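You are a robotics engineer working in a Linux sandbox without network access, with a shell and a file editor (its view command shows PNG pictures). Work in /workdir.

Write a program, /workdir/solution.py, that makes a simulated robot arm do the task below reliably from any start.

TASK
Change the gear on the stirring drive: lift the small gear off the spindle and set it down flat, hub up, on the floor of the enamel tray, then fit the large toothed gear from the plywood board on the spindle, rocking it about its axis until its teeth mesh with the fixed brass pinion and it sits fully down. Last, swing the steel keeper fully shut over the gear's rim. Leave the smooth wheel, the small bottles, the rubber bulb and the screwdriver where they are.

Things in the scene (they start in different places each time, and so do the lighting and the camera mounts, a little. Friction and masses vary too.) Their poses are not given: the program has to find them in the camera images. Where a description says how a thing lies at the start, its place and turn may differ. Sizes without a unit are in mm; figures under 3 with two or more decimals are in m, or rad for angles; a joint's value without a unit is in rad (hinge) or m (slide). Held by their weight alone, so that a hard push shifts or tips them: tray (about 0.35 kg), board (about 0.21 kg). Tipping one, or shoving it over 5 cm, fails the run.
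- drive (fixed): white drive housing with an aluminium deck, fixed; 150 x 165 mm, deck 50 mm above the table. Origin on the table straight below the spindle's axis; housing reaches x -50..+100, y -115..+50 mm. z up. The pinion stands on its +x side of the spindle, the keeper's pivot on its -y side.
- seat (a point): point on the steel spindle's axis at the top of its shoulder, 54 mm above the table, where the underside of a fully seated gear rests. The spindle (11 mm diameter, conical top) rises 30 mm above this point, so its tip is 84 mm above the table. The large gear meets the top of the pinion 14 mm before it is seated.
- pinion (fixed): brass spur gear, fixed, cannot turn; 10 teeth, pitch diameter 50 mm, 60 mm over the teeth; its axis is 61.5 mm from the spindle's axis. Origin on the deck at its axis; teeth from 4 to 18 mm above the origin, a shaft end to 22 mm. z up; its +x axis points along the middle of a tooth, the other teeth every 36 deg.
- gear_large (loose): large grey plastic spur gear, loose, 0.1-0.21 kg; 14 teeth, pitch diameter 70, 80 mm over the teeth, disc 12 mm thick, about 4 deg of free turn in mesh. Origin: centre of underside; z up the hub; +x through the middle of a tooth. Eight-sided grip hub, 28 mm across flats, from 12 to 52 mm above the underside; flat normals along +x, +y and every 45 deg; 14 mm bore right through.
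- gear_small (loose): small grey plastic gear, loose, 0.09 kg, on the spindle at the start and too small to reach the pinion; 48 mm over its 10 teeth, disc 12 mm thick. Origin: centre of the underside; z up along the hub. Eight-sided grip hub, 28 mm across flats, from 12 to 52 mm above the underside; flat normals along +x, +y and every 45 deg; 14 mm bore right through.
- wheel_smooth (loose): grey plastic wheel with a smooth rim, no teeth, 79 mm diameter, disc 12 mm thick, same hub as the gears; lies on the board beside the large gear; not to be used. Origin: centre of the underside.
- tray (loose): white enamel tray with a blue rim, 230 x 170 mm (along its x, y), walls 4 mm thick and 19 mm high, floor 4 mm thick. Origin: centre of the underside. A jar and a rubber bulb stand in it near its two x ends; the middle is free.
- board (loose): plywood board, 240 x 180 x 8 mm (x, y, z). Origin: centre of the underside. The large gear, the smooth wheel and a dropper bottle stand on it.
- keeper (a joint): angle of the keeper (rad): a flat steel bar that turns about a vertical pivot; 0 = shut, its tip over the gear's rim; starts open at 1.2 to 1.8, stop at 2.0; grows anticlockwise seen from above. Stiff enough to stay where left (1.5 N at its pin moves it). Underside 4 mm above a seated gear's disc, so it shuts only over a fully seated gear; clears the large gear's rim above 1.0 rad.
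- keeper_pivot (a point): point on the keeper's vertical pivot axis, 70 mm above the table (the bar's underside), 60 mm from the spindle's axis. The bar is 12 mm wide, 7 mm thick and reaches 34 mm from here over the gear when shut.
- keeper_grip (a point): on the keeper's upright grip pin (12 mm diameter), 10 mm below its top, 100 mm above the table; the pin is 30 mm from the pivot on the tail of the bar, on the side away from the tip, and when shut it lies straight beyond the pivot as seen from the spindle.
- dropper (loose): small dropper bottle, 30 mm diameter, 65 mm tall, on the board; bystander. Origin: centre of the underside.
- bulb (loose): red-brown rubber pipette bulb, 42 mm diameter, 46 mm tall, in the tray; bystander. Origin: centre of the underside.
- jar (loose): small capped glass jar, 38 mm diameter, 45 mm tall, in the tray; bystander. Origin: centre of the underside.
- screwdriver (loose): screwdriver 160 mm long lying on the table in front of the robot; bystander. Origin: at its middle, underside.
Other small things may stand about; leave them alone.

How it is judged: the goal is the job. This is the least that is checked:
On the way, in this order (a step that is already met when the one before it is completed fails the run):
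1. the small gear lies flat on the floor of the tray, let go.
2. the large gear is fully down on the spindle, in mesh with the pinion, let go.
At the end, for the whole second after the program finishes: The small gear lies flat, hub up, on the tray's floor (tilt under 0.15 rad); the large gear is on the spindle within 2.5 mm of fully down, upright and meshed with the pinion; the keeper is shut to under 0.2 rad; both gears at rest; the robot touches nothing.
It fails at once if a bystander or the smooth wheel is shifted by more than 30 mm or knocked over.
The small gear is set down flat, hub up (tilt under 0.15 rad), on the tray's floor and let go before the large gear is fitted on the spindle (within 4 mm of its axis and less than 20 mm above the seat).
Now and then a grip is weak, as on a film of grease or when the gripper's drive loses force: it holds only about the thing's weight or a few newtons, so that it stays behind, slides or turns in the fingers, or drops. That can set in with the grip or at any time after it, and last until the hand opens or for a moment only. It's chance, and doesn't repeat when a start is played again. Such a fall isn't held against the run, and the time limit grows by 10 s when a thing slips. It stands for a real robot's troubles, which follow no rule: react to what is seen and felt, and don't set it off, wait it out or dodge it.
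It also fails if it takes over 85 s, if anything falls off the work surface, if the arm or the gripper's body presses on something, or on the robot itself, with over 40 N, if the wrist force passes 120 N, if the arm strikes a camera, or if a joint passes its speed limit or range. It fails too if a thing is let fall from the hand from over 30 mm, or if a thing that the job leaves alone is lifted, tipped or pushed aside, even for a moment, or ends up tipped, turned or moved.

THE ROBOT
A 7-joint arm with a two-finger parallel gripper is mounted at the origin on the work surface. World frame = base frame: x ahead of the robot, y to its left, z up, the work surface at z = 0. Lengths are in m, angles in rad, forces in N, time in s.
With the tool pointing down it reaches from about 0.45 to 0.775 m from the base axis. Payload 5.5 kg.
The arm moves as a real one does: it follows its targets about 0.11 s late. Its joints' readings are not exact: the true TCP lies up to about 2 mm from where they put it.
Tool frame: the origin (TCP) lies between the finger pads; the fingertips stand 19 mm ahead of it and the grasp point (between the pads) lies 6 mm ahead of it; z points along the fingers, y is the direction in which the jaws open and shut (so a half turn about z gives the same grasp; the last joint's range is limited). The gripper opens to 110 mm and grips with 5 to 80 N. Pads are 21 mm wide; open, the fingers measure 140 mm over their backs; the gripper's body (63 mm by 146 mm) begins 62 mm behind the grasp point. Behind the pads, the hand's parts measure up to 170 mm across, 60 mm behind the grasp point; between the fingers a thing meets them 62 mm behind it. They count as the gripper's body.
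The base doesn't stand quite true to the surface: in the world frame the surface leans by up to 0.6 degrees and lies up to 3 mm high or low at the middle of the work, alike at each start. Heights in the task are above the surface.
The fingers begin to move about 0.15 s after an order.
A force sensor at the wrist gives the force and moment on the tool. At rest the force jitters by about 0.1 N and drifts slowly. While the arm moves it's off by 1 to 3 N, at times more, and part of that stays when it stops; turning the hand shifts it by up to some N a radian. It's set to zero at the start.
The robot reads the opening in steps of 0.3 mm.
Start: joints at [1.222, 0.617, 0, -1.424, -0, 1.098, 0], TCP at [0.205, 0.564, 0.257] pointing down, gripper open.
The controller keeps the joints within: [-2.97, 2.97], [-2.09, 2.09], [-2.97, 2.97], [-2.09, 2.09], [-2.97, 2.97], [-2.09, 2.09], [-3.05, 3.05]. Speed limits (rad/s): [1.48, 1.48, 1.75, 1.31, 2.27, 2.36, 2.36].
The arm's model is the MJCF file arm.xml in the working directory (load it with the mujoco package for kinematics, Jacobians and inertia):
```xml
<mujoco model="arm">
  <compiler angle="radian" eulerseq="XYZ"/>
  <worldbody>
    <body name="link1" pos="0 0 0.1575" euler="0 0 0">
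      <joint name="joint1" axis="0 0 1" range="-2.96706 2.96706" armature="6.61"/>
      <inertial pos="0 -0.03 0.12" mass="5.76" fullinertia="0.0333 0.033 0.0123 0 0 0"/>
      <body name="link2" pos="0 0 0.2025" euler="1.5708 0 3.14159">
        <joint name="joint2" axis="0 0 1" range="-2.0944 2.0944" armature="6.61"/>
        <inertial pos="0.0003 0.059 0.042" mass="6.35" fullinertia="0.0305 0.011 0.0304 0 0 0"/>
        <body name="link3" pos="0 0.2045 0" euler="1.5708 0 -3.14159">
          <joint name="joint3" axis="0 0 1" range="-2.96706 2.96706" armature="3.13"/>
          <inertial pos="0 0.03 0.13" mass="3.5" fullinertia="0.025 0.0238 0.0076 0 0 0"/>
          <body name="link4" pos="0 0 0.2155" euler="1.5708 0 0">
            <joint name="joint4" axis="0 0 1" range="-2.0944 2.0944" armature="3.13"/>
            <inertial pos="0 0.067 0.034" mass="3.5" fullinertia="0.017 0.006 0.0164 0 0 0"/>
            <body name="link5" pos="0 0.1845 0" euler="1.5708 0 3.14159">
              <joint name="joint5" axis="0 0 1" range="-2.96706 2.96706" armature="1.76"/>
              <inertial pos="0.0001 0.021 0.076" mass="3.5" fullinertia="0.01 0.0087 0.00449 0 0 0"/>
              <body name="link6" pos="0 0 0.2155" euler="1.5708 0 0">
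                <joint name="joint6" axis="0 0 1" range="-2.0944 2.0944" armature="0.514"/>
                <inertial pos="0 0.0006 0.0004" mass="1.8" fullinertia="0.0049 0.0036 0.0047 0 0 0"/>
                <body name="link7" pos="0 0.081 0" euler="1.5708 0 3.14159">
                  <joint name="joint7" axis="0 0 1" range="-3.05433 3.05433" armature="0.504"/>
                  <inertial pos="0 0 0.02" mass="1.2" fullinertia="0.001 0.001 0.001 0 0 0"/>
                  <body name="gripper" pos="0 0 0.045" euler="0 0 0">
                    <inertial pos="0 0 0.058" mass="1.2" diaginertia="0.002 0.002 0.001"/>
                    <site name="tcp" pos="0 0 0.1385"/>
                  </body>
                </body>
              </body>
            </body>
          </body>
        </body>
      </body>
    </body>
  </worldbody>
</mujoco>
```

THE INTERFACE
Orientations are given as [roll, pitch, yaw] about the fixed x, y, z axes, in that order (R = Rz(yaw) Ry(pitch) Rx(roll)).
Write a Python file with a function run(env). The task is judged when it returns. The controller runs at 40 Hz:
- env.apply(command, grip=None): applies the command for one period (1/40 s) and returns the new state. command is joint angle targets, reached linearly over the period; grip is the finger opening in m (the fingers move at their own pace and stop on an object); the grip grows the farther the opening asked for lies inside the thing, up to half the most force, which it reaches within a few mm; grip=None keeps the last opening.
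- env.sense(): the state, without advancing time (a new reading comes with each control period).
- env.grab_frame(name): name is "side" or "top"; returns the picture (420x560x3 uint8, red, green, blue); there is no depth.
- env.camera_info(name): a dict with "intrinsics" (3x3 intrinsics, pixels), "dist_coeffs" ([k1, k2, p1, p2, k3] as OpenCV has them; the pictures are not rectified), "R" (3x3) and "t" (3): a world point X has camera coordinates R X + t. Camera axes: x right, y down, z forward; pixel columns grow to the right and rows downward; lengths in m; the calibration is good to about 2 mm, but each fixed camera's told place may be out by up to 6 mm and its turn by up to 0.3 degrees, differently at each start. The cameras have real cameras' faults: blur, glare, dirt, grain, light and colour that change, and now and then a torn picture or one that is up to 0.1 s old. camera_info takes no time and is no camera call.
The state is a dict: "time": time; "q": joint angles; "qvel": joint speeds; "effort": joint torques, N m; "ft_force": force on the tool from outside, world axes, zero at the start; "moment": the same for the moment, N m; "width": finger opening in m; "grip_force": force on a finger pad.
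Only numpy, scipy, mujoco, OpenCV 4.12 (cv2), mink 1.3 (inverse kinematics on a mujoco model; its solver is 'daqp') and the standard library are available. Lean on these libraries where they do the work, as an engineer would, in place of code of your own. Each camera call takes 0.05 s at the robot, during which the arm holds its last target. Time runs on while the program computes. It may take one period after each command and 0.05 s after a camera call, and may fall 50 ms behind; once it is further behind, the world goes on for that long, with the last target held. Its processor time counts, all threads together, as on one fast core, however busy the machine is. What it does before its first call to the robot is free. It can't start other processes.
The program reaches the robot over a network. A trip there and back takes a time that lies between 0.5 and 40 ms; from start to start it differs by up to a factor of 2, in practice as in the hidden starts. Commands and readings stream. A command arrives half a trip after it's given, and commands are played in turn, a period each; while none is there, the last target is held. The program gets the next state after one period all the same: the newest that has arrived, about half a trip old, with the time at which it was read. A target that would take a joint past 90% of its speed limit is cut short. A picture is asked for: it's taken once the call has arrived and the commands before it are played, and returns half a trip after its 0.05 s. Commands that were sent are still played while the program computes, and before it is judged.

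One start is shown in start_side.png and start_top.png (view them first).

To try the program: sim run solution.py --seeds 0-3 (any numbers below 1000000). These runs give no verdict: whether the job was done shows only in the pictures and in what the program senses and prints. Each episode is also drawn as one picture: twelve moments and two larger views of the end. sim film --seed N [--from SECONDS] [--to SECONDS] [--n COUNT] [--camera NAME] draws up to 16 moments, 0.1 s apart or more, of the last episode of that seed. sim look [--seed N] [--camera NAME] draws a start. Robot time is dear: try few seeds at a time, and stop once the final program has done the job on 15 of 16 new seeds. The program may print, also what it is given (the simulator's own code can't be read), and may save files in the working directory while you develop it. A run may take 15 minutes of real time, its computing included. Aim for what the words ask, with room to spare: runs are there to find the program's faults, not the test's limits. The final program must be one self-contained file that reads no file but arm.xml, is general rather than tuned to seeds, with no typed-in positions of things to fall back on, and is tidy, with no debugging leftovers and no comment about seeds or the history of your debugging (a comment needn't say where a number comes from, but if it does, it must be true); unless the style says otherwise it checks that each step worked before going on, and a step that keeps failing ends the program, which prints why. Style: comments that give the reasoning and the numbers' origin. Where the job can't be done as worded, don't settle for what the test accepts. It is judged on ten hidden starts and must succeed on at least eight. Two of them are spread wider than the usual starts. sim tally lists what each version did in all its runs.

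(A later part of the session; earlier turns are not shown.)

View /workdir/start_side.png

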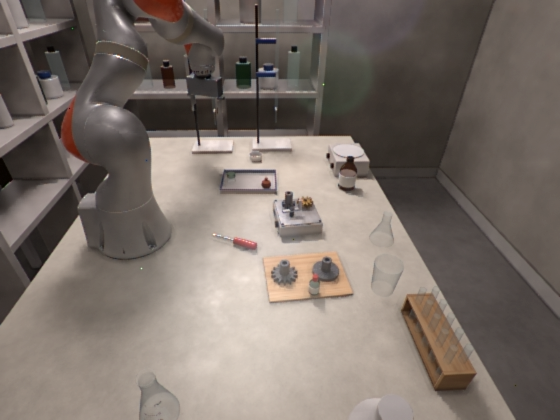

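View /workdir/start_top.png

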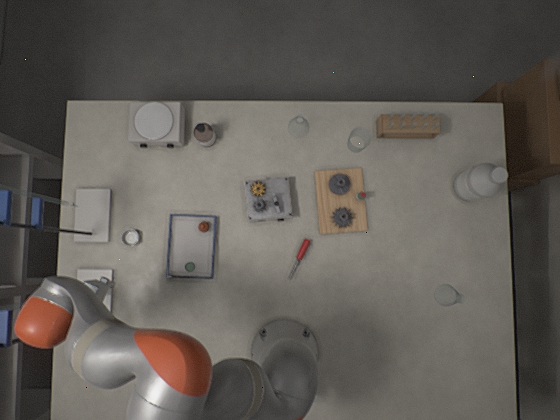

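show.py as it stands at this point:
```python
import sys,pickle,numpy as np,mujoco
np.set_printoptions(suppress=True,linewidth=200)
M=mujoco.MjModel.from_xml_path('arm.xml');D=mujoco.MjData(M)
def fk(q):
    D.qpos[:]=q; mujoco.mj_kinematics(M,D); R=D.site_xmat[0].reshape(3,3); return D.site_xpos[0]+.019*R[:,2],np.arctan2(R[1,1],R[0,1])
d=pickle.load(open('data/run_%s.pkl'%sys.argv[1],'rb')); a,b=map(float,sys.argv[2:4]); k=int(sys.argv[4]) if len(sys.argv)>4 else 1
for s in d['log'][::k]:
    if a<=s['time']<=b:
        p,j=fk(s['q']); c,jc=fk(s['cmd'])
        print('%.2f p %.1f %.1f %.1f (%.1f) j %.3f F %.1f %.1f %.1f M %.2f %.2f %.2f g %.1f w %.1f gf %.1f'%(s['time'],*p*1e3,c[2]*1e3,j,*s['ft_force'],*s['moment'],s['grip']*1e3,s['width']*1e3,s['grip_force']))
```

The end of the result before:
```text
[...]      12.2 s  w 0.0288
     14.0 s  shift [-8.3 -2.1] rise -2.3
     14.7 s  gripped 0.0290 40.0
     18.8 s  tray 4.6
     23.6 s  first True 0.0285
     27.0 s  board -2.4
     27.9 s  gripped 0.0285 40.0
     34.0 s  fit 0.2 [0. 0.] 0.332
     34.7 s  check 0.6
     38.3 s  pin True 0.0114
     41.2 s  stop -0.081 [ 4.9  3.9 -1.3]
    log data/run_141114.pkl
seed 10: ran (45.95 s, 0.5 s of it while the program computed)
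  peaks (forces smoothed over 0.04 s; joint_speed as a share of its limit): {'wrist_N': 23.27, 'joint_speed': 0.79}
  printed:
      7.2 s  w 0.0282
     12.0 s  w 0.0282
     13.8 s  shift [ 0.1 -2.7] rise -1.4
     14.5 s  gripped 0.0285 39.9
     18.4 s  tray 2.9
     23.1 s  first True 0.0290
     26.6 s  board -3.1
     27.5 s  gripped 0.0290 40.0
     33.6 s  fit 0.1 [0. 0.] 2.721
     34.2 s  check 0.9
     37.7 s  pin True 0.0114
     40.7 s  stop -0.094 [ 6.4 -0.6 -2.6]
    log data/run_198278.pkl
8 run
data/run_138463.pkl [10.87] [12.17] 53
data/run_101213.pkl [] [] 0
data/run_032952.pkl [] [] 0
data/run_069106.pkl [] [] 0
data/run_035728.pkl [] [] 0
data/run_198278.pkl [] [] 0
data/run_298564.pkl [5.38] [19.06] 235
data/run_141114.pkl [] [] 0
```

```bash
cd /workdir; python show.py 138463 10 12.4 4; echo; python show.py 298564 5 7.2 5; echo; python show.py 298564 14.6 19.4 4; echo;python show.py 101213 35.2 36.2 1; echo; python show.py 101213 41.4 42.6 2
```

```text
10.04 p 578.7 -57.7 88.0 (88.0) j 1.423 F 0.9 -1.7 -0.1 M -0.04 -0.03 -0.08 g 38.3 w 43.8 gf 0.0
10.14 p 578.8 -57.8 88.0 (88.0) j 1.423 F 0.9 -1.8 -0.1 M -0.05 -0.02 -0.06 g 35.5 w 40.9 gf 0.0
10.24 p 578.8 -57.7 88.0 (88.0) j 1.423 F 0.9 -1.8 0.0 M -0.06 -0.02 -0.08 g 32.7 w 38.0 gf 0.0
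10.34 p 578.8 -57.8 88.0 (88.0) j 1.423 F 0.9 -1.8 0.1 M -0.04 -0.02 -0.06 g 29.9 w 35.4 gf 0.0
10.44 p 578.8 -57.8 88.0 (88.0) j 1.423 F 0.9 -1.9 0.0 M -0.04 -0.02 -0.07 g 27.1 w 32.5 gf 0.0
10.54 p 578.8 -57.8 88.0 (88.0) j 1.423 F 0.9 -1.5 0.2 M 0.00 -0.03 -0.07 g 24.3 w 29.8 gf 0.1
10.64 p 578.8 -57.8 88.0 (88.0) j 1.423 F 0.6 -1.8 0.6 M -0.01 0.02 -0.07 g 21.5 w 28.2 gf 40.0
10.74 p 578.8 -57.7 88.0 (88.0) j 1.423 F 0.8 -1.6 0.5 M -0.01 0.01 -0.07 g 19.4 w 28.2 gf 40.0
10.84 p 578.8 -57.8 88.0 (88.0) j 1.423 F 0.8 -1.8 0.3 M -0.06 -0.01 -0.07 g 19.4 w 27.7 gf 26.5
10.94 p 578.8 -57.7 88.0 (88.0) j 1.423 F 0.7 -2.1 0.4 M -0.12 0.00 -0.07 g 19.4 w 27.7 gf 26.1
11.04 p 578.8 -57.2 88.0 (88.0) j 1.423 F 0.7 -2.0 0.8 M -0.11 -0.02 -0.05 g 19.4 w 27.7 gf 26.1
11.14 p 579.0 -56.5 88.0 (88.0) j 1.423 F 1.1 -2.1 0.4 M -0.12 -0.01 -0.06 g 19.4 w 27.7 gf 26.1
11.24 p 579.1 -55.6 88.0 (88.0) j 1.423 F 0.8 -2.2 0.3 M -0.12 -0.02 -0.08 g 19.4 w 27.7 gf 26.1
11.34 p 579.2 -54.9 88.0 (88.0) j 1.423 F 0.4 -4.6 0.6 M -0.72 0.08 -0.07 g 19.4 w 27.7 gf 26.1
11.44 p 579.2 -54.6 88.0 (88.0) j 1.423 F -0.5 -8.8 0.9 M -1.70 0.28 -0.07 g 19.4 w 27.7 gf 26.1
11.54 p 579.1 -55.2 88.0 (88.0) j 1.423 F 0.8 -2.0 0.5 M -0.14 -0.00 -0.08 g 19.4 w 27.7 gf 26.1
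11.64 p 579.0 -55.8 88.0 (88.0) j 1.423 F 1.0 -1.6 0.3 M -0.00 -0.04 -0.07 g 19.4 w 27.7 gf 26.1
11.74 p 578.9 -56.6 88.0 (88.0) j 1.423 F 1.0 -1.5 0.4 M 0.01 -0.03 -0.07 g 19.4 w 27.7 gf 26.1
11.84 p 578.8 -57.4 88.0 (88.0) j 1.423 F 1.3 -1.6 0.3 M -0.00 -0.03 -0.06 g 19.4 w 27.7 gf 26.1
11.94 p 578.7 -58.2 88.0 (88.0) j 1.423 F 0.7 -1.7 0.3 M 0.03 -0.04 -0.06 g 19.4 w 27.7 gf 26.1
12.04 p 578.6 -58.7 88.0 (88.0) j 1.423 F 1.6 5.0 0.7 M 1.33 -0.23 -0.08 g 19.4 w 27.7 gf 26.1
12.14 p 578.7 -58.3 88.0 (88.0) j 1.423 F 0.7 -1.9 0.2 M -0.02 -0.01 -0.06 g 19.4 w 27.7 gf 26.1
12.24 p 578.8 -57.1 88.0 (88.0) j 1.423 F 0.8 -1.9 0.2 M -0.09 -0.02 -0.06 g 34.0 w 27.7 gf 26.1
12.34 p 578.9 -56.7 88.0 (88.0) j 1.423 F 1.0 -1.9 0.3 M -0.05 -0.03 -0.07 g 34.0 w 29.3 gf 0.0

5.06 p 438.8 111.0 88.0 (88.0) j 0.339 F 1.4 3.8 0.2 M 0.01 -0.04 -0.01 g 24.0 w 29.3 gf 0.1
5.18 p 438.8 111.0 88.0 (88.0) j 0.339 F 1.2 3.7 0.8 M -0.00 -0.00 0.00 g 20.5 w 27.7 gf 40.0
5.31 p 438.8 111.0 88.0 (88.0) j 0.339 F 0.9 3.8 0.3 M -0.03 0.03 -0.00 g 19.8 w 28.0 gf 16.8
5.43 p 438.8 111.0 88.0 (88.0) j 0.339 F 0.5 3.5 0.3 M -0.02 0.08 -0.00 g 19.8 w 28.0 gf 5.8
5.56 p 439.5 111.3 88.0 (88.0) j 0.339 F 0.7 3.8 0.3 M -0.00 0.07 -0.00 g 19.8 w 28.0 gf 5.7
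5.68 p 440.4 111.6 88.0 (88.0) j 0.339 F 0.8 3.7 0.1 M -0.01 0.07 0.00 g 19.8 w 28.0 gf 5.7
5.81 p 441.4 111.9 88.0 (88.0) j 0.339 F 1.1 3.9 0.5 M -0.01 0.07 0.01 g 19.8 w 28.0 gf 5.7
5.93 p 442.0 112.2 87.9 (88.0) j 0.339 F -2.9 2.2 0.6 M -0.28 0.82 0.03 g 19.8 w 28.0 gf 5.7
6.06 p 442.7 112.4 87.9 (88.0) j 0.339 F -3.1 2.2 0.6 M -0.33 1.01 0.03 g 19.8 w 28.2 gf 5.7
6.18 p 441.8 112.1 87.9 (88.0) j 0.338 F -0.7 3.2 0.0 M -0.13 0.38 0.01 g 19.8 w 28.0 gf 5.7
6.31 p 441.0 111.8 88.0 (88.0) j 0.339 F 1.4 4.0 -0.4 M 0.02 -0.03 0.00 g 19.8 w 28.0 gf 5.7
6.43 p 440.1 111.5 88.0 (88.0) j 0.339 F 1.2 3.8 -0.2 M 0.01 -0.02 0.01 g 19.8 w 28.0 gf 5.7
6.56 p 439.1 111.1 88.0 (88.0) j 0.339 F 1.4 3.9 -0.5 M 0.01 -0.01 -0.01 g 19.8 w 28.0 gf 5.7
6.68 p 438.3 110.8 88.0 (88.0) j 0.339 F 3.7 4.7 -0.2 M 0.19 -0.55 -0.02 g 19.8 w 28.0 gf 5.7
6.81 p 437.7 110.6 88.1 (88.0) j 0.339 F 5.6 5.3 0.4 M 0.35 -1.00 -0.03 g 19.8 w 28.2 gf 5.7
6.93 p 437.6 110.6 88.1 (88.0) j 0.339 F 3.4 4.8 0.2 M 0.20 -0.55 -0.02 g 19.8 w 28.2 gf 5.7
7.06 p 439.5 111.3 88.0 (88.0) j 0.339 F 1.3 4.1 0.1 M -0.00 0.05 -0.00 g 60.0 w 28.0 gf 5.7
7.18 p 440.0 111.4 88.0 (88.0) j 0.339 F 1.1 3.9 0.0 M -0.01 -0.02 -0.01 g 60.0 w 34.8 gf 0.0

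14.66 p 438.6 115.4 65.1 (65.1) j 1.909 F -0.8 1.9 0.8 M 0.02 0.04 0.03 g 17.7 w 27.7 gf 40.0
14.76 p 438.6 115.4 65.2 (65.1) j 1.909 F -0.7 2.0 0.7 M 0.01 0.03 0.04 g 17.7 w 27.7 gf 40.0
14.86 p 438.6 115.4 65.1 (65.2) j 1.909 F -0.6 1.7 0.2 M -0.01 -0.01 0.03 g 17.7 w 28.0 gf 13.4
14.96 p 438.6 115.4 65.6 (70.9) j 1.909 F -0.7 1.8 -2.1 M 0.00 0.01 0.02 g 17.7 w 28.0 gf 11.4
15.06 p 438.4 115.3 71.9 (89.3) j 1.909 F -1.4 1.9 -3.4 M 0.01 0.02 0.02 g 17.7 w 28.0 gf 11.4
15.16 p 438.4 115.4 89.1 (114.7) j 1.909 F -0.5 2.1 -3.8 M -0.01 0.01 0.02 g 17.7 w 28.0 gf 11.4
15.26 p 438.7 115.4 112.7 (135.8) j 1.909 F -0.3 2.1 -0.3 M -0.00 -0.00 0.03 g 17.7 w 28.0 gf 11.4
15.36 p 438.9 115.5 132.9 (144.5) j 1.909 F -0.8 2.9 1.7 M 0.01 -0.00 0.02 g 17.7 w 28.0 gf 11.4
15.46 p 438.9 115.5 142.6 (145.0) j 1.909 F -1.0 1.7 1.3 M 0.00 -0.00 0.02 g 17.7 w 28.0 gf 11.4
15.56 p 439.1 115.0 144.6 (145.0) j 1.909 F -1.4 2.9 -0.4 M 0.06 0.05 0.03 g 17.7 w 28.0 gf 11.4
15.66 p 442.4 111.0 144.9 (145.0) j 1.904 F -1.7 4.0 -0.6 M 0.13 0.12 0.01 g 17.7 w 28.0 gf 11.4
15.76 p 451.9 99.2 145.0 (145.0) j 1.889 F -1.1 3.1 -2.3 M 0.20 0.13 0.04 g 17.7 w 28.0 gf 11.4
15.86 p 468.7 76.5 145.0 (145.0) j 1.861 F -2.1 3.6 -0.8 M 0.22 0.09 0.03 g 17.7 w 28.0 gf 11.4
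15.96 p 490.7 41.0 145.0 (145.0) j 1.821 F -1.2 3.6 -1.9 M 0.23 0.04 0.04 g 17.7 w 28.0 gf 11.4
16.06 p 514.0 -7.1 145.1 (145.0) j 1.771 F -0.1 4.0 -0.8 M 0.18 -0.05 0.02 g 17.7 w 28.0 gf 11.4
16.16 p 534.1 -65.4 145.1 (145.0) j 1.716 F 3.0 4.3 -2.4 M 0.10 -0.10 0.02 g 17.7 w 28.0 gf 11.4
16.26 p 547.3 -128.5 145.1 (145.0) j 1.660 F 0.9 3.3 -0.0 M -0.03 -0.13 0.03 g 17.7 w 28.0 gf 11.4
16.36 p 552.7 -189.4 145.0 (145.0) j 1.608 F 2.5 0.0 -0.4 M -0.15 -0.10 0.02 g 17.7 w 28.0 gf 11.4
16.46 p 551.9 -241.0 145.0 (145.0) j 1.567 F -0.3 1.2 -2.6 M -0.24 -0.04 0.02 g 17.7 w 28.0 gf 11.4
16.56 p 548.3 -278.2 144.9 (145.0) j 1.537 F -2.1 -3.5 -1.4 M -0.27 0.01 0.02 g 17.7 w 28.0 gf 11.4
16.66 p 545.2 -299.5 144.9 (145.0) j 1.520 F -1.8 -0.4 -1.6 M -0.22 0.04 0.03 g 17.7 w 28.0 gf 11.4
16.76 p 543.9 -307.4 144.9 (144.6) j 1.514 F -0.9 1.3 -0.6 M -0.10 0.04 0.01 g 17.7 w 28.0 gf 11.4
16.86 p 543.8 -308.9 143.9 (136.1) j 1.513 F -0.8 2.3 0.8 M -0.01 0.01 0.03 g 17.7 w 28.0 gf 11.4
16.96 p 544.0 -309.2 135.2 (113.9) j 1.513 F -0.3 3.7 3.5 M -0.00 -0.00 0.03 g 17.7 w 28.0 gf 11.4
17.06 p 544.2 -309.3 114.2 (82.8) j 1.513 F 0.3 3.2 3.4 M -0.01 0.00 0.03 g 17.7 w 28.0 gf 11.4
17.16 p 544.1 -309.2 84.8 (53.1) j 1.513 F 0.2 4.3 -0.0 M -0.01 0.01 0.02 g 17.7 w 28.0 gf 11.4
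17.26 p 543.8 -309.1 56.1 (34.1) j 1.513 F -0.8 2.9 -1.7 M 0.00 0.01 0.02 g 17.7 w 28.0 gf 11.4
17.36 p 543.5 -308.9 37.0 (28.7) j 1.513 F -0.6 3.6 -4.1 M 0.01 0.02 0.02 g 17.7 w 28.0 gf 11.4
17.46 p 543.5 -308.9 29.9 (28.6) j 1.513 F -1.0 2.2 -2.1 M 0.00 -0.01 0.03 g 17.7 w 28.0 gf 11.4
17.56 p 543.7 -309.0 28.8 (28.6) j 1.513 F -0.8 2.5 -0.8 M 0.01 -0.01 0.03 g 17.7 w 28.0 gf 11.4
17.66 p 543.7 -309.0 28.6 (28.4) j 1.513 F -0.8 2.6 -0.7 M 0.01 0.01 0.02 g 17.7 w 28.0 gf 11.4
17.76 p 543.7 -309.0 28.3 (27.4) j 1.513 F -0.8 2.9 -0.6 M 0.00 0.01 0.03 g 17.7 w 28.0 gf 11.4
17.86 p 543.7 -309.0 27.4 (26.4) j 1.513 F -0.8 2.8 -1.1 M -0.00 0.00 0.03 g 17.7 w 28.0 gf 11.4
17.96 p 543.7 -309.0 26.4 (25.4) j 1.513 F -0.5 2.3 -0.6 M 0.00 -0.00 0.03 g 17.7 w 28.0 gf 11.4
18.06 p 543.7 -309.0 25.4 (24.4) j 1.513 F -0.5 2.7 -0.8 M 0.00 0.01 0.03 g 17.7 w 28.0 gf 11.4
18.16 p 543.7 -309.0 24.4 (23.4) j 1.513 F -0.4 2.4 -0.9 M 0.00 0.00 0.02 g 17.7 w 28.0 gf 11.4
18.26 p 543.7 -309.0 23.4 (22.4) j 1.513 F -0.4 2.5 -0.9 M 0.00 0.00 0.02 g 17.7 w 28.0 gf 11.4
18.36 p 543.7 -309.0 22.4 (21.4) j 1.513 F -0.8 2.6 -0.8 M 0.01 -0.00 0.02 g 17.7 w 28.0 gf 11.4
18.46 p 543.8 -309.0 21.4 (20.4) j 1.513 F -0.8 2.3 -0.9 M -0.00 0.01 0.02 g 17.7 w 28.0 gf 11.4
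18.56 p 543.7 -309.0 20.4 (19.4) j 1.513 F -0.6 2.4 -0.5 M -0.01 0.00 0.04 g 17.7 w 28.0 gf 11.4
18.66 p 543.7 -309.0 19.4 (18.4) j 1.513 F -0.4 2.4 -0.9 M 0.01 0.01 0.03 g 17.7 w 28.0 gf 11.4
18.76 p 543.7 -309.0 18.4 (17.4) j 1.513 F -0.8 2.6 0.9 M 0.02 0.05 0.02 g 17.7 w 28.0 gf 11.4
18.86 p 543.8 -309.1 17.5 (16.4) j 1.513 F -0.7 2.8 1.2 M 0.04 0.01 0.04 g 17.7 w 28.0 gf 11.4
18.96 p 544.2 -309.1 17.0 (17.1) j 1.513 F -1.2 6.8 21.3 M 0.51 0.21 0.02 g 17.7 w 28.0 gf 15.3
19.06 p 544.1 -309.1 17.2 (17.1) j 1.513 F -0.0 3.5 4.9 M 0.09 -0.12 0.03 g 17.7 w 28.0 gf 9.5
19.16 p 544.0 -309.1 17.2 (17.1) j 1.513 F 0.1 3.0 3.8 M 0.06 -0.15 0.03 g 50.0 w 28.0 gf 11.2
19.26 p 543.9 -309.0 17.2 (17.1) j 1.513 F -0.8 4.1 5.4 M 0.15 0.01 0.02 g 50.0 w 34.8 gf 2.7
19.36 p 544.0 -309.1 17.3 (17.1) j 1.513 F -0.6 4.0 5.8 M 0.15 0.00 0.03 g 50.0 w 48.0 gf 2.9

35.20 p 490.6 0.6 66.9 (65.7) j 2.548 F -1.5 -1.3 -0.7 M -0.27 0.23 -0.07 g 17.7 w 28.8 gf 40.0
35.23 p 490.6 0.6 66.6 (65.4) j 2.548 F -1.0 -1.1 -1.0 M -0.27 0.24 -0.06 g 17.7 w 28.8 gf 40.0
35.25 p 490.6 0.6 66.3 (65.1) j 2.548 F -1.1 -1.2 -0.9 M -0.26 0.24 -0.05 g 17.7 w 28.8 gf 40.0
35.27 p 490.7 0.6 66.1 (64.8) j 2.548 F -4.7 -1.7 22.5 M -0.27 1.07 -0.06 g 17.7 w 28.8 gf 40.0
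35.30 p 490.7 0.6 66.0 (66.1) j 2.548 F -8.4 -1.4 35.9 M -0.19 1.82 -0.07 g 17.7 w 28.8 gf 40.0
35.33 p 490.8 0.6 65.9 (66.1) j 2.547 F -9.6 -1.3 39.6 M -0.17 2.08 -0.06 g 17.7 w 28.8 gf 40.0
35.35 p 490.7 0.6 66.0 (66.1) j 2.547 F -7.6 -1.6 26.6 M -0.25 1.65 -0.07 g 17.7 w 28.8 gf 40.0
35.38 p 490.7 0.6 66.1 (66.1) j 2.547 F -6.0 -1.8 17.8 M -0.25 1.32 -0.05 g 17.7 w 28.8 gf 40.0
35.40 p 490.7 0.6 66.1 (66.1) j 2.547 F -4.9 -1.4 13.0 M -0.23 1.07 -0.05 g 17.7 w 28.8 gf 40.0
35.42 p 490.7 0.6 66.1 (66.1) j 2.547 F -4.1 -1.4 10.7 M -0.24 0.92 -0.06 g 17.7 w 28.8 gf 40.0
35.45 p 490.7 0.6 66.2 (66.1) j 2.547 F -3.8 -1.4 9.4 M -0.24 0.84 -0.06 g 36.0 w 28.8 gf 40.0
35.48 p 490.7 0.6 66.2 (66.1) j 2.547 F -3.5 -1.5 8.6 M -0.25 0.80 -0.06 g 36.0 w 28.8 gf 40.0
35.50 p 490.7 0.6 66.2 (66.1) j 2.547 F -3.3 -1.3 8.4 M -0.26 0.76 -0.04 g 36.0 w 28.8 gf 40.0
35.52 p 490.7 0.6 66.2 (66.1) j 2.547 F -3.2 -1.4 8.1 M -0.26 0.74 -0.05 g 36.0 w 28.8 gf 40.0
35.55 p 490.7 0.6 66.2 (66.1) j 2.547 F -3.2 -1.3 8.1 M -0.25 0.71 -0.06 g 36.0 w 28.8 gf 40.0
35.58 p 490.6 0.6 66.2 (66.1) j 2.547 F -3.2 -1.3 7.9 M -0.26 0.72 -0.05 g 36.0 w 28.8 gf 40.0
35.60 p 490.7 0.6 66.2 (66.1) j 2.547 F 0.6 0.0 -0.2 M -0.00 -0.03 0.01 g 36.0 w 30.4 gf 0.0
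35.62 p 490.8 0.7 66.1 (66.1) j 2.547 F 0.3 0.2 0.1 M 0.01 -0.03 -0.00 g 36.0 w 32.7 gf 0.0
35.65 p 490.8 0.7 66.1 (66.1) j 2.547 F -0.0 0.2 0.0 M 0.01 0.01 0.01 g 36.0 w 34.1 gf 0.0
35.67 p 490.8 0.7 66.1 (66.1) j 2.547 F -0.3 0.3 -0.0 M 0.03 0.02 0.00 g 36.0 w 34.8 gf 0.0
35.70 p 490.8 0.7 66.1 (66.1) j 2.547 F -0.7 0.5 -0.0 M 0.09 0.13 0.03 g 36.0 w 35.4 gf 0.3
35.73 p 490.7 0.7 66.1 (65.9) j 2.547 F -0.4 0.5 0.6 M 0.07 0.07 0.01 g 36.0 w 35.6 gf 0.4
35.75 p 490.8 0.7 66.1 (65.7) j 2.547 F -0.8 0.6 1.3 M 0.08 0.11 0.01 g 36.0 w 35.6 gf 0.6
35.77 p 490.8 0.7 66.0 (65.5) j 2.547 F -0.8 0.9 1.7 M 0.10 0.14 0.00 g 36.0 w 35.9 gf 0.7
35.80 p 490.8 0.7 65.9 (65.3) j 2.548 F -1.0 0.9 1.9 M 0.13 0.16 0.02 g 36.0 w 35.9 gf 1.0
35.83 p 490.8 0.7 65.8 (65.1) j 2.548 F -1.4 1.0 3.0 M 0.14 0.17 0.02 g 36.0 w 35.9 gf 1.4
35.85 p 490.7 0.7 65.7 (64.9) j 2.548 F -1.6 0.9 4.1 M 0.15 0.19 0.03 g 36.0 w 35.9 gf 2.0
35.88 p 490.8 0.8 65.5 (65.7) j 2.548 F -2.1 0.9 5.3 M 0.15 0.22 0.02 g 36.0 w 35.9 gf 2.7
35.90 p 490.7 0.8 65.4 (65.7) j 2.548 F -2.7 1.9 5.9 M 0.27 0.32 0.03 g 36.0 w 35.9 gf 3.3
35.92 p 490.7 0.8 65.4 (65.7) j 2.548 F -2.5 1.6 6.2 M 0.23 0.28 0.03 g 36.0 w 35.9 gf 3.2
35.95 p 490.7 0.8 65.5 (65.7) j 2.548 F -2.5 1.3 5.4 M 0.22 0.33 0.02 g 36.0 w 35.9 gf 2.9
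35.98 p 490.7 0.8 65.6 (65.7) j 2.548 F -2.6 1.4 4.3 M 0.24 0.36 0.02 g 36.0 w 35.9 gf 2.5
36.00 p 490.7 0.8 65.6 (65.7) j 2.548 F -2.3 1.5 3.7 M 0.24 0.36 0.02 g 36.0 w 35.9 gf 2.2
36.02 p 490.7 0.8 65.7 (65.8) j 2.548 F -2.3 1.6 3.4 M 0.25 0.35 0.02 g 36.0 w 35.9 gf 2.1
36.05 p 490.7 0.8 65.7 (66.2) j 2.548 F -2.3 1.6 3.0 M 0.24 0.35 0.01 g 36.0 w 35.9 gf 1.9
36.08 p 490.7 0.8 65.7 (67.3) j 2.548 F -2.0 1.6 2.5 M 0.25 0.32 0.02 g 36.0 w 35.9 gf 1.8
36.10 p 490.7 0.8 65.9 (69.1) j 2.548 F -0.8 1.1 1.8 M 0.07 0.06 0.00 g 36.0 w 35.9 gf 1.3
36.12 p 490.7 0.8 66.2 (71.8) j 2.548 F -0.5 0.7 -0.6 M 0.06 0.05 0.02 g 36.0 w 35.9 gf 0.4
36.15 p 490.7 0.7 67.0 (75.4) j 2.548 F -0.0 0.1 -2.2 M 0.00 -0.00 -0.01 g 36.0 w 35.9 gf 0.0
36.17 p 490.6 0.7 68.3 (79.6) j 2.547 F 0.1 0.2 -2.6 M 0.00 0.01 -0.01 g 36.0 w 35.9 gf 0.0
36.20 p 490.6 0.7 70.2 (84.5) j 2.547 F 0.3 0.8 -2.7 M -0.00 0.01 -0.00 g 36.0 w 35.9 gf 0.0

41.40 p 451.2 -79.9 90.5 (90.5) j -0.358 F 3.6 1.9 0.6 M 0.14 -0.33 0.04 g 14.0 w 14.0 gf 0.6
41.45 p 451.2 -79.9 90.5 (90.5) j -0.358 F 3.8 1.8 0.4 M 0.12 -0.34 0.03 g 14.0 w 14.0 gf 0.6
41.50 p 451.1 -79.8 90.6 (90.5) j -0.362 F 3.8 1.8 0.2 M 0.13 -0.35 0.04 g 14.0 w 14.0 gf 0.6
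41.55 p 450.9 -79.7 90.5 (90.5) j -0.371 F 3.8 1.9 0.7 M 0.14 -0.35 0.04 g 14.0 w 14.0 gf 0.6
41.60 p 450.6 -79.6 90.5 (90.5) j -0.382 F 3.3 2.2 0.3 M 0.11 -0.35 0.03 g 14.0 w 14.0 gf 0.6
41.65 p 450.2 -79.5 90.5 (90.5) j -0.394 F 3.7 2.5 0.8 M 0.14 -0.35 0.03 g 14.0 w 14.0 gf 0.6
41.70 p 449.9 -79.3 90.5 (90.5) j -0.406 F 3.5 2.1 0.5 M 0.13 -0.34 0.04 g 14.0 w 14.0 gf 0.6
41.75 p 449.6 -79.2 90.6 (90.5) j -0.419 F 3.2 2.4 1.0 M 0.10 -0.34 0.02 g 14.0 w 14.0 gf 0.6
41.80 p 449.2 -79.0 90.5 (90.5) j -0.431 F 3.7 2.1 0.4 M 0.12 -0.35 0.05 g 14.0 w 14.0 gf 0.6
41.85 p 448.9 -78.9 90.6 (90.5) j -0.444 F 3.6 2.1 0.9 M 0.13 -0.35 0.03 g 14.0 w 14.0 gf 0.6
41.90 p 448.5 -78.7 90.5 (90.5) j -0.456 F 3.9 1.6 1.0 M 0.12 -0.35 0.03 g 14.0 w 14.0 gf 0.6
41.95 p 448.2 -78.5 90.6 (90.5) j -0.468 F 3.9 1.8 0.9 M 0.12 -0.36 0.04 g 14.0 w 14.0 gf 0.6
42.00 p 447.9 -78.4 90.6 (90.5) j -0.481 F 3.6 1.7 1.2 M 0.12 -0.36 0.02 g 14.0 w 14.0 gf 0.6
42.05 p 447.5 -78.2 90.6 (90.5) j -0.493 F 3.7 1.7 0.6 M 0.12 -0.36 0.03 g 14.0 w 14.0 gf 0.6
42.10 p 447.2 -78.0 90.6 (90.5) j -0.506 F 4.1 1.0 -0.3 M 0.09 -0.36 0.04 g 14.0 w 14.0 gf 0.6
42.15 p 446.9 -77.8 90.6 (90.5) j -0.518 F 3.9 1.2 0.2 M 0.09 -0.36 0.03 g 14.0 w 14.0 gf 0.6
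42.20 p 446.6 -77.7 90.6 (90.5) j -0.531 F 3.8 0.9 0.7 M 0.10 -0.37 0.04 g 14.0 w 14.0 gf 0.6
42.25 p 446.3 -77.5 90.6 (90.5) j -0.543 F 6.9 0.5 -0.0 M -0.02 -0.90 0.04 g 14.0 w 14.0 gf 2.0
42.30 p 446.2 -77.3 90.6 (90.5) j -0.556 F 9.1 -0.0 -1.8 M -0.17 -1.40 0.05 g 14.0 w 14.0 gf 3.2
42.35 p 446.2 -77.2 90.7 (90.5) j -0.568 F 11.6 -0.6 -3.8 M -0.34 -1.87 0.05 g 30.0 w 14.0 gf 4.5
42.40 p 446.1 -77.1 90.7 (90.5) j -0.576 F 13.2 -1.1 -5.1 M -0.41 -2.13 0.05 g 30.0 w 14.0 gf 5.2
42.45 p 446.1 -77.1 90.7 (90.5) j -0.580 F 13.8 -1.3 -5.8 M -0.44 -2.23 0.06 g 30.0 w 14.0 gf 5.4
42.50 p 445.5 -76.9 90.6 (90.5) j -0.582 F 1.4 1.5 0.2 M 0.05 -0.00 0.03 g 30.0 w 20.6 gf 0.0
42.55 p 445.1 -76.8 90.5 (90.5) j -0.582 F 2.3 1.3 -0.2 M 0.04 -0.06 0.03 g 30.0 w 26.7 gf 0.0
42.60 p 445.1 -76.8 90.5 (90.5) j -0.583 F 2.4 1.2 0.1 M 0.04 -0.06 0.04 g 30.0 w 28.8 gf 0.0
```

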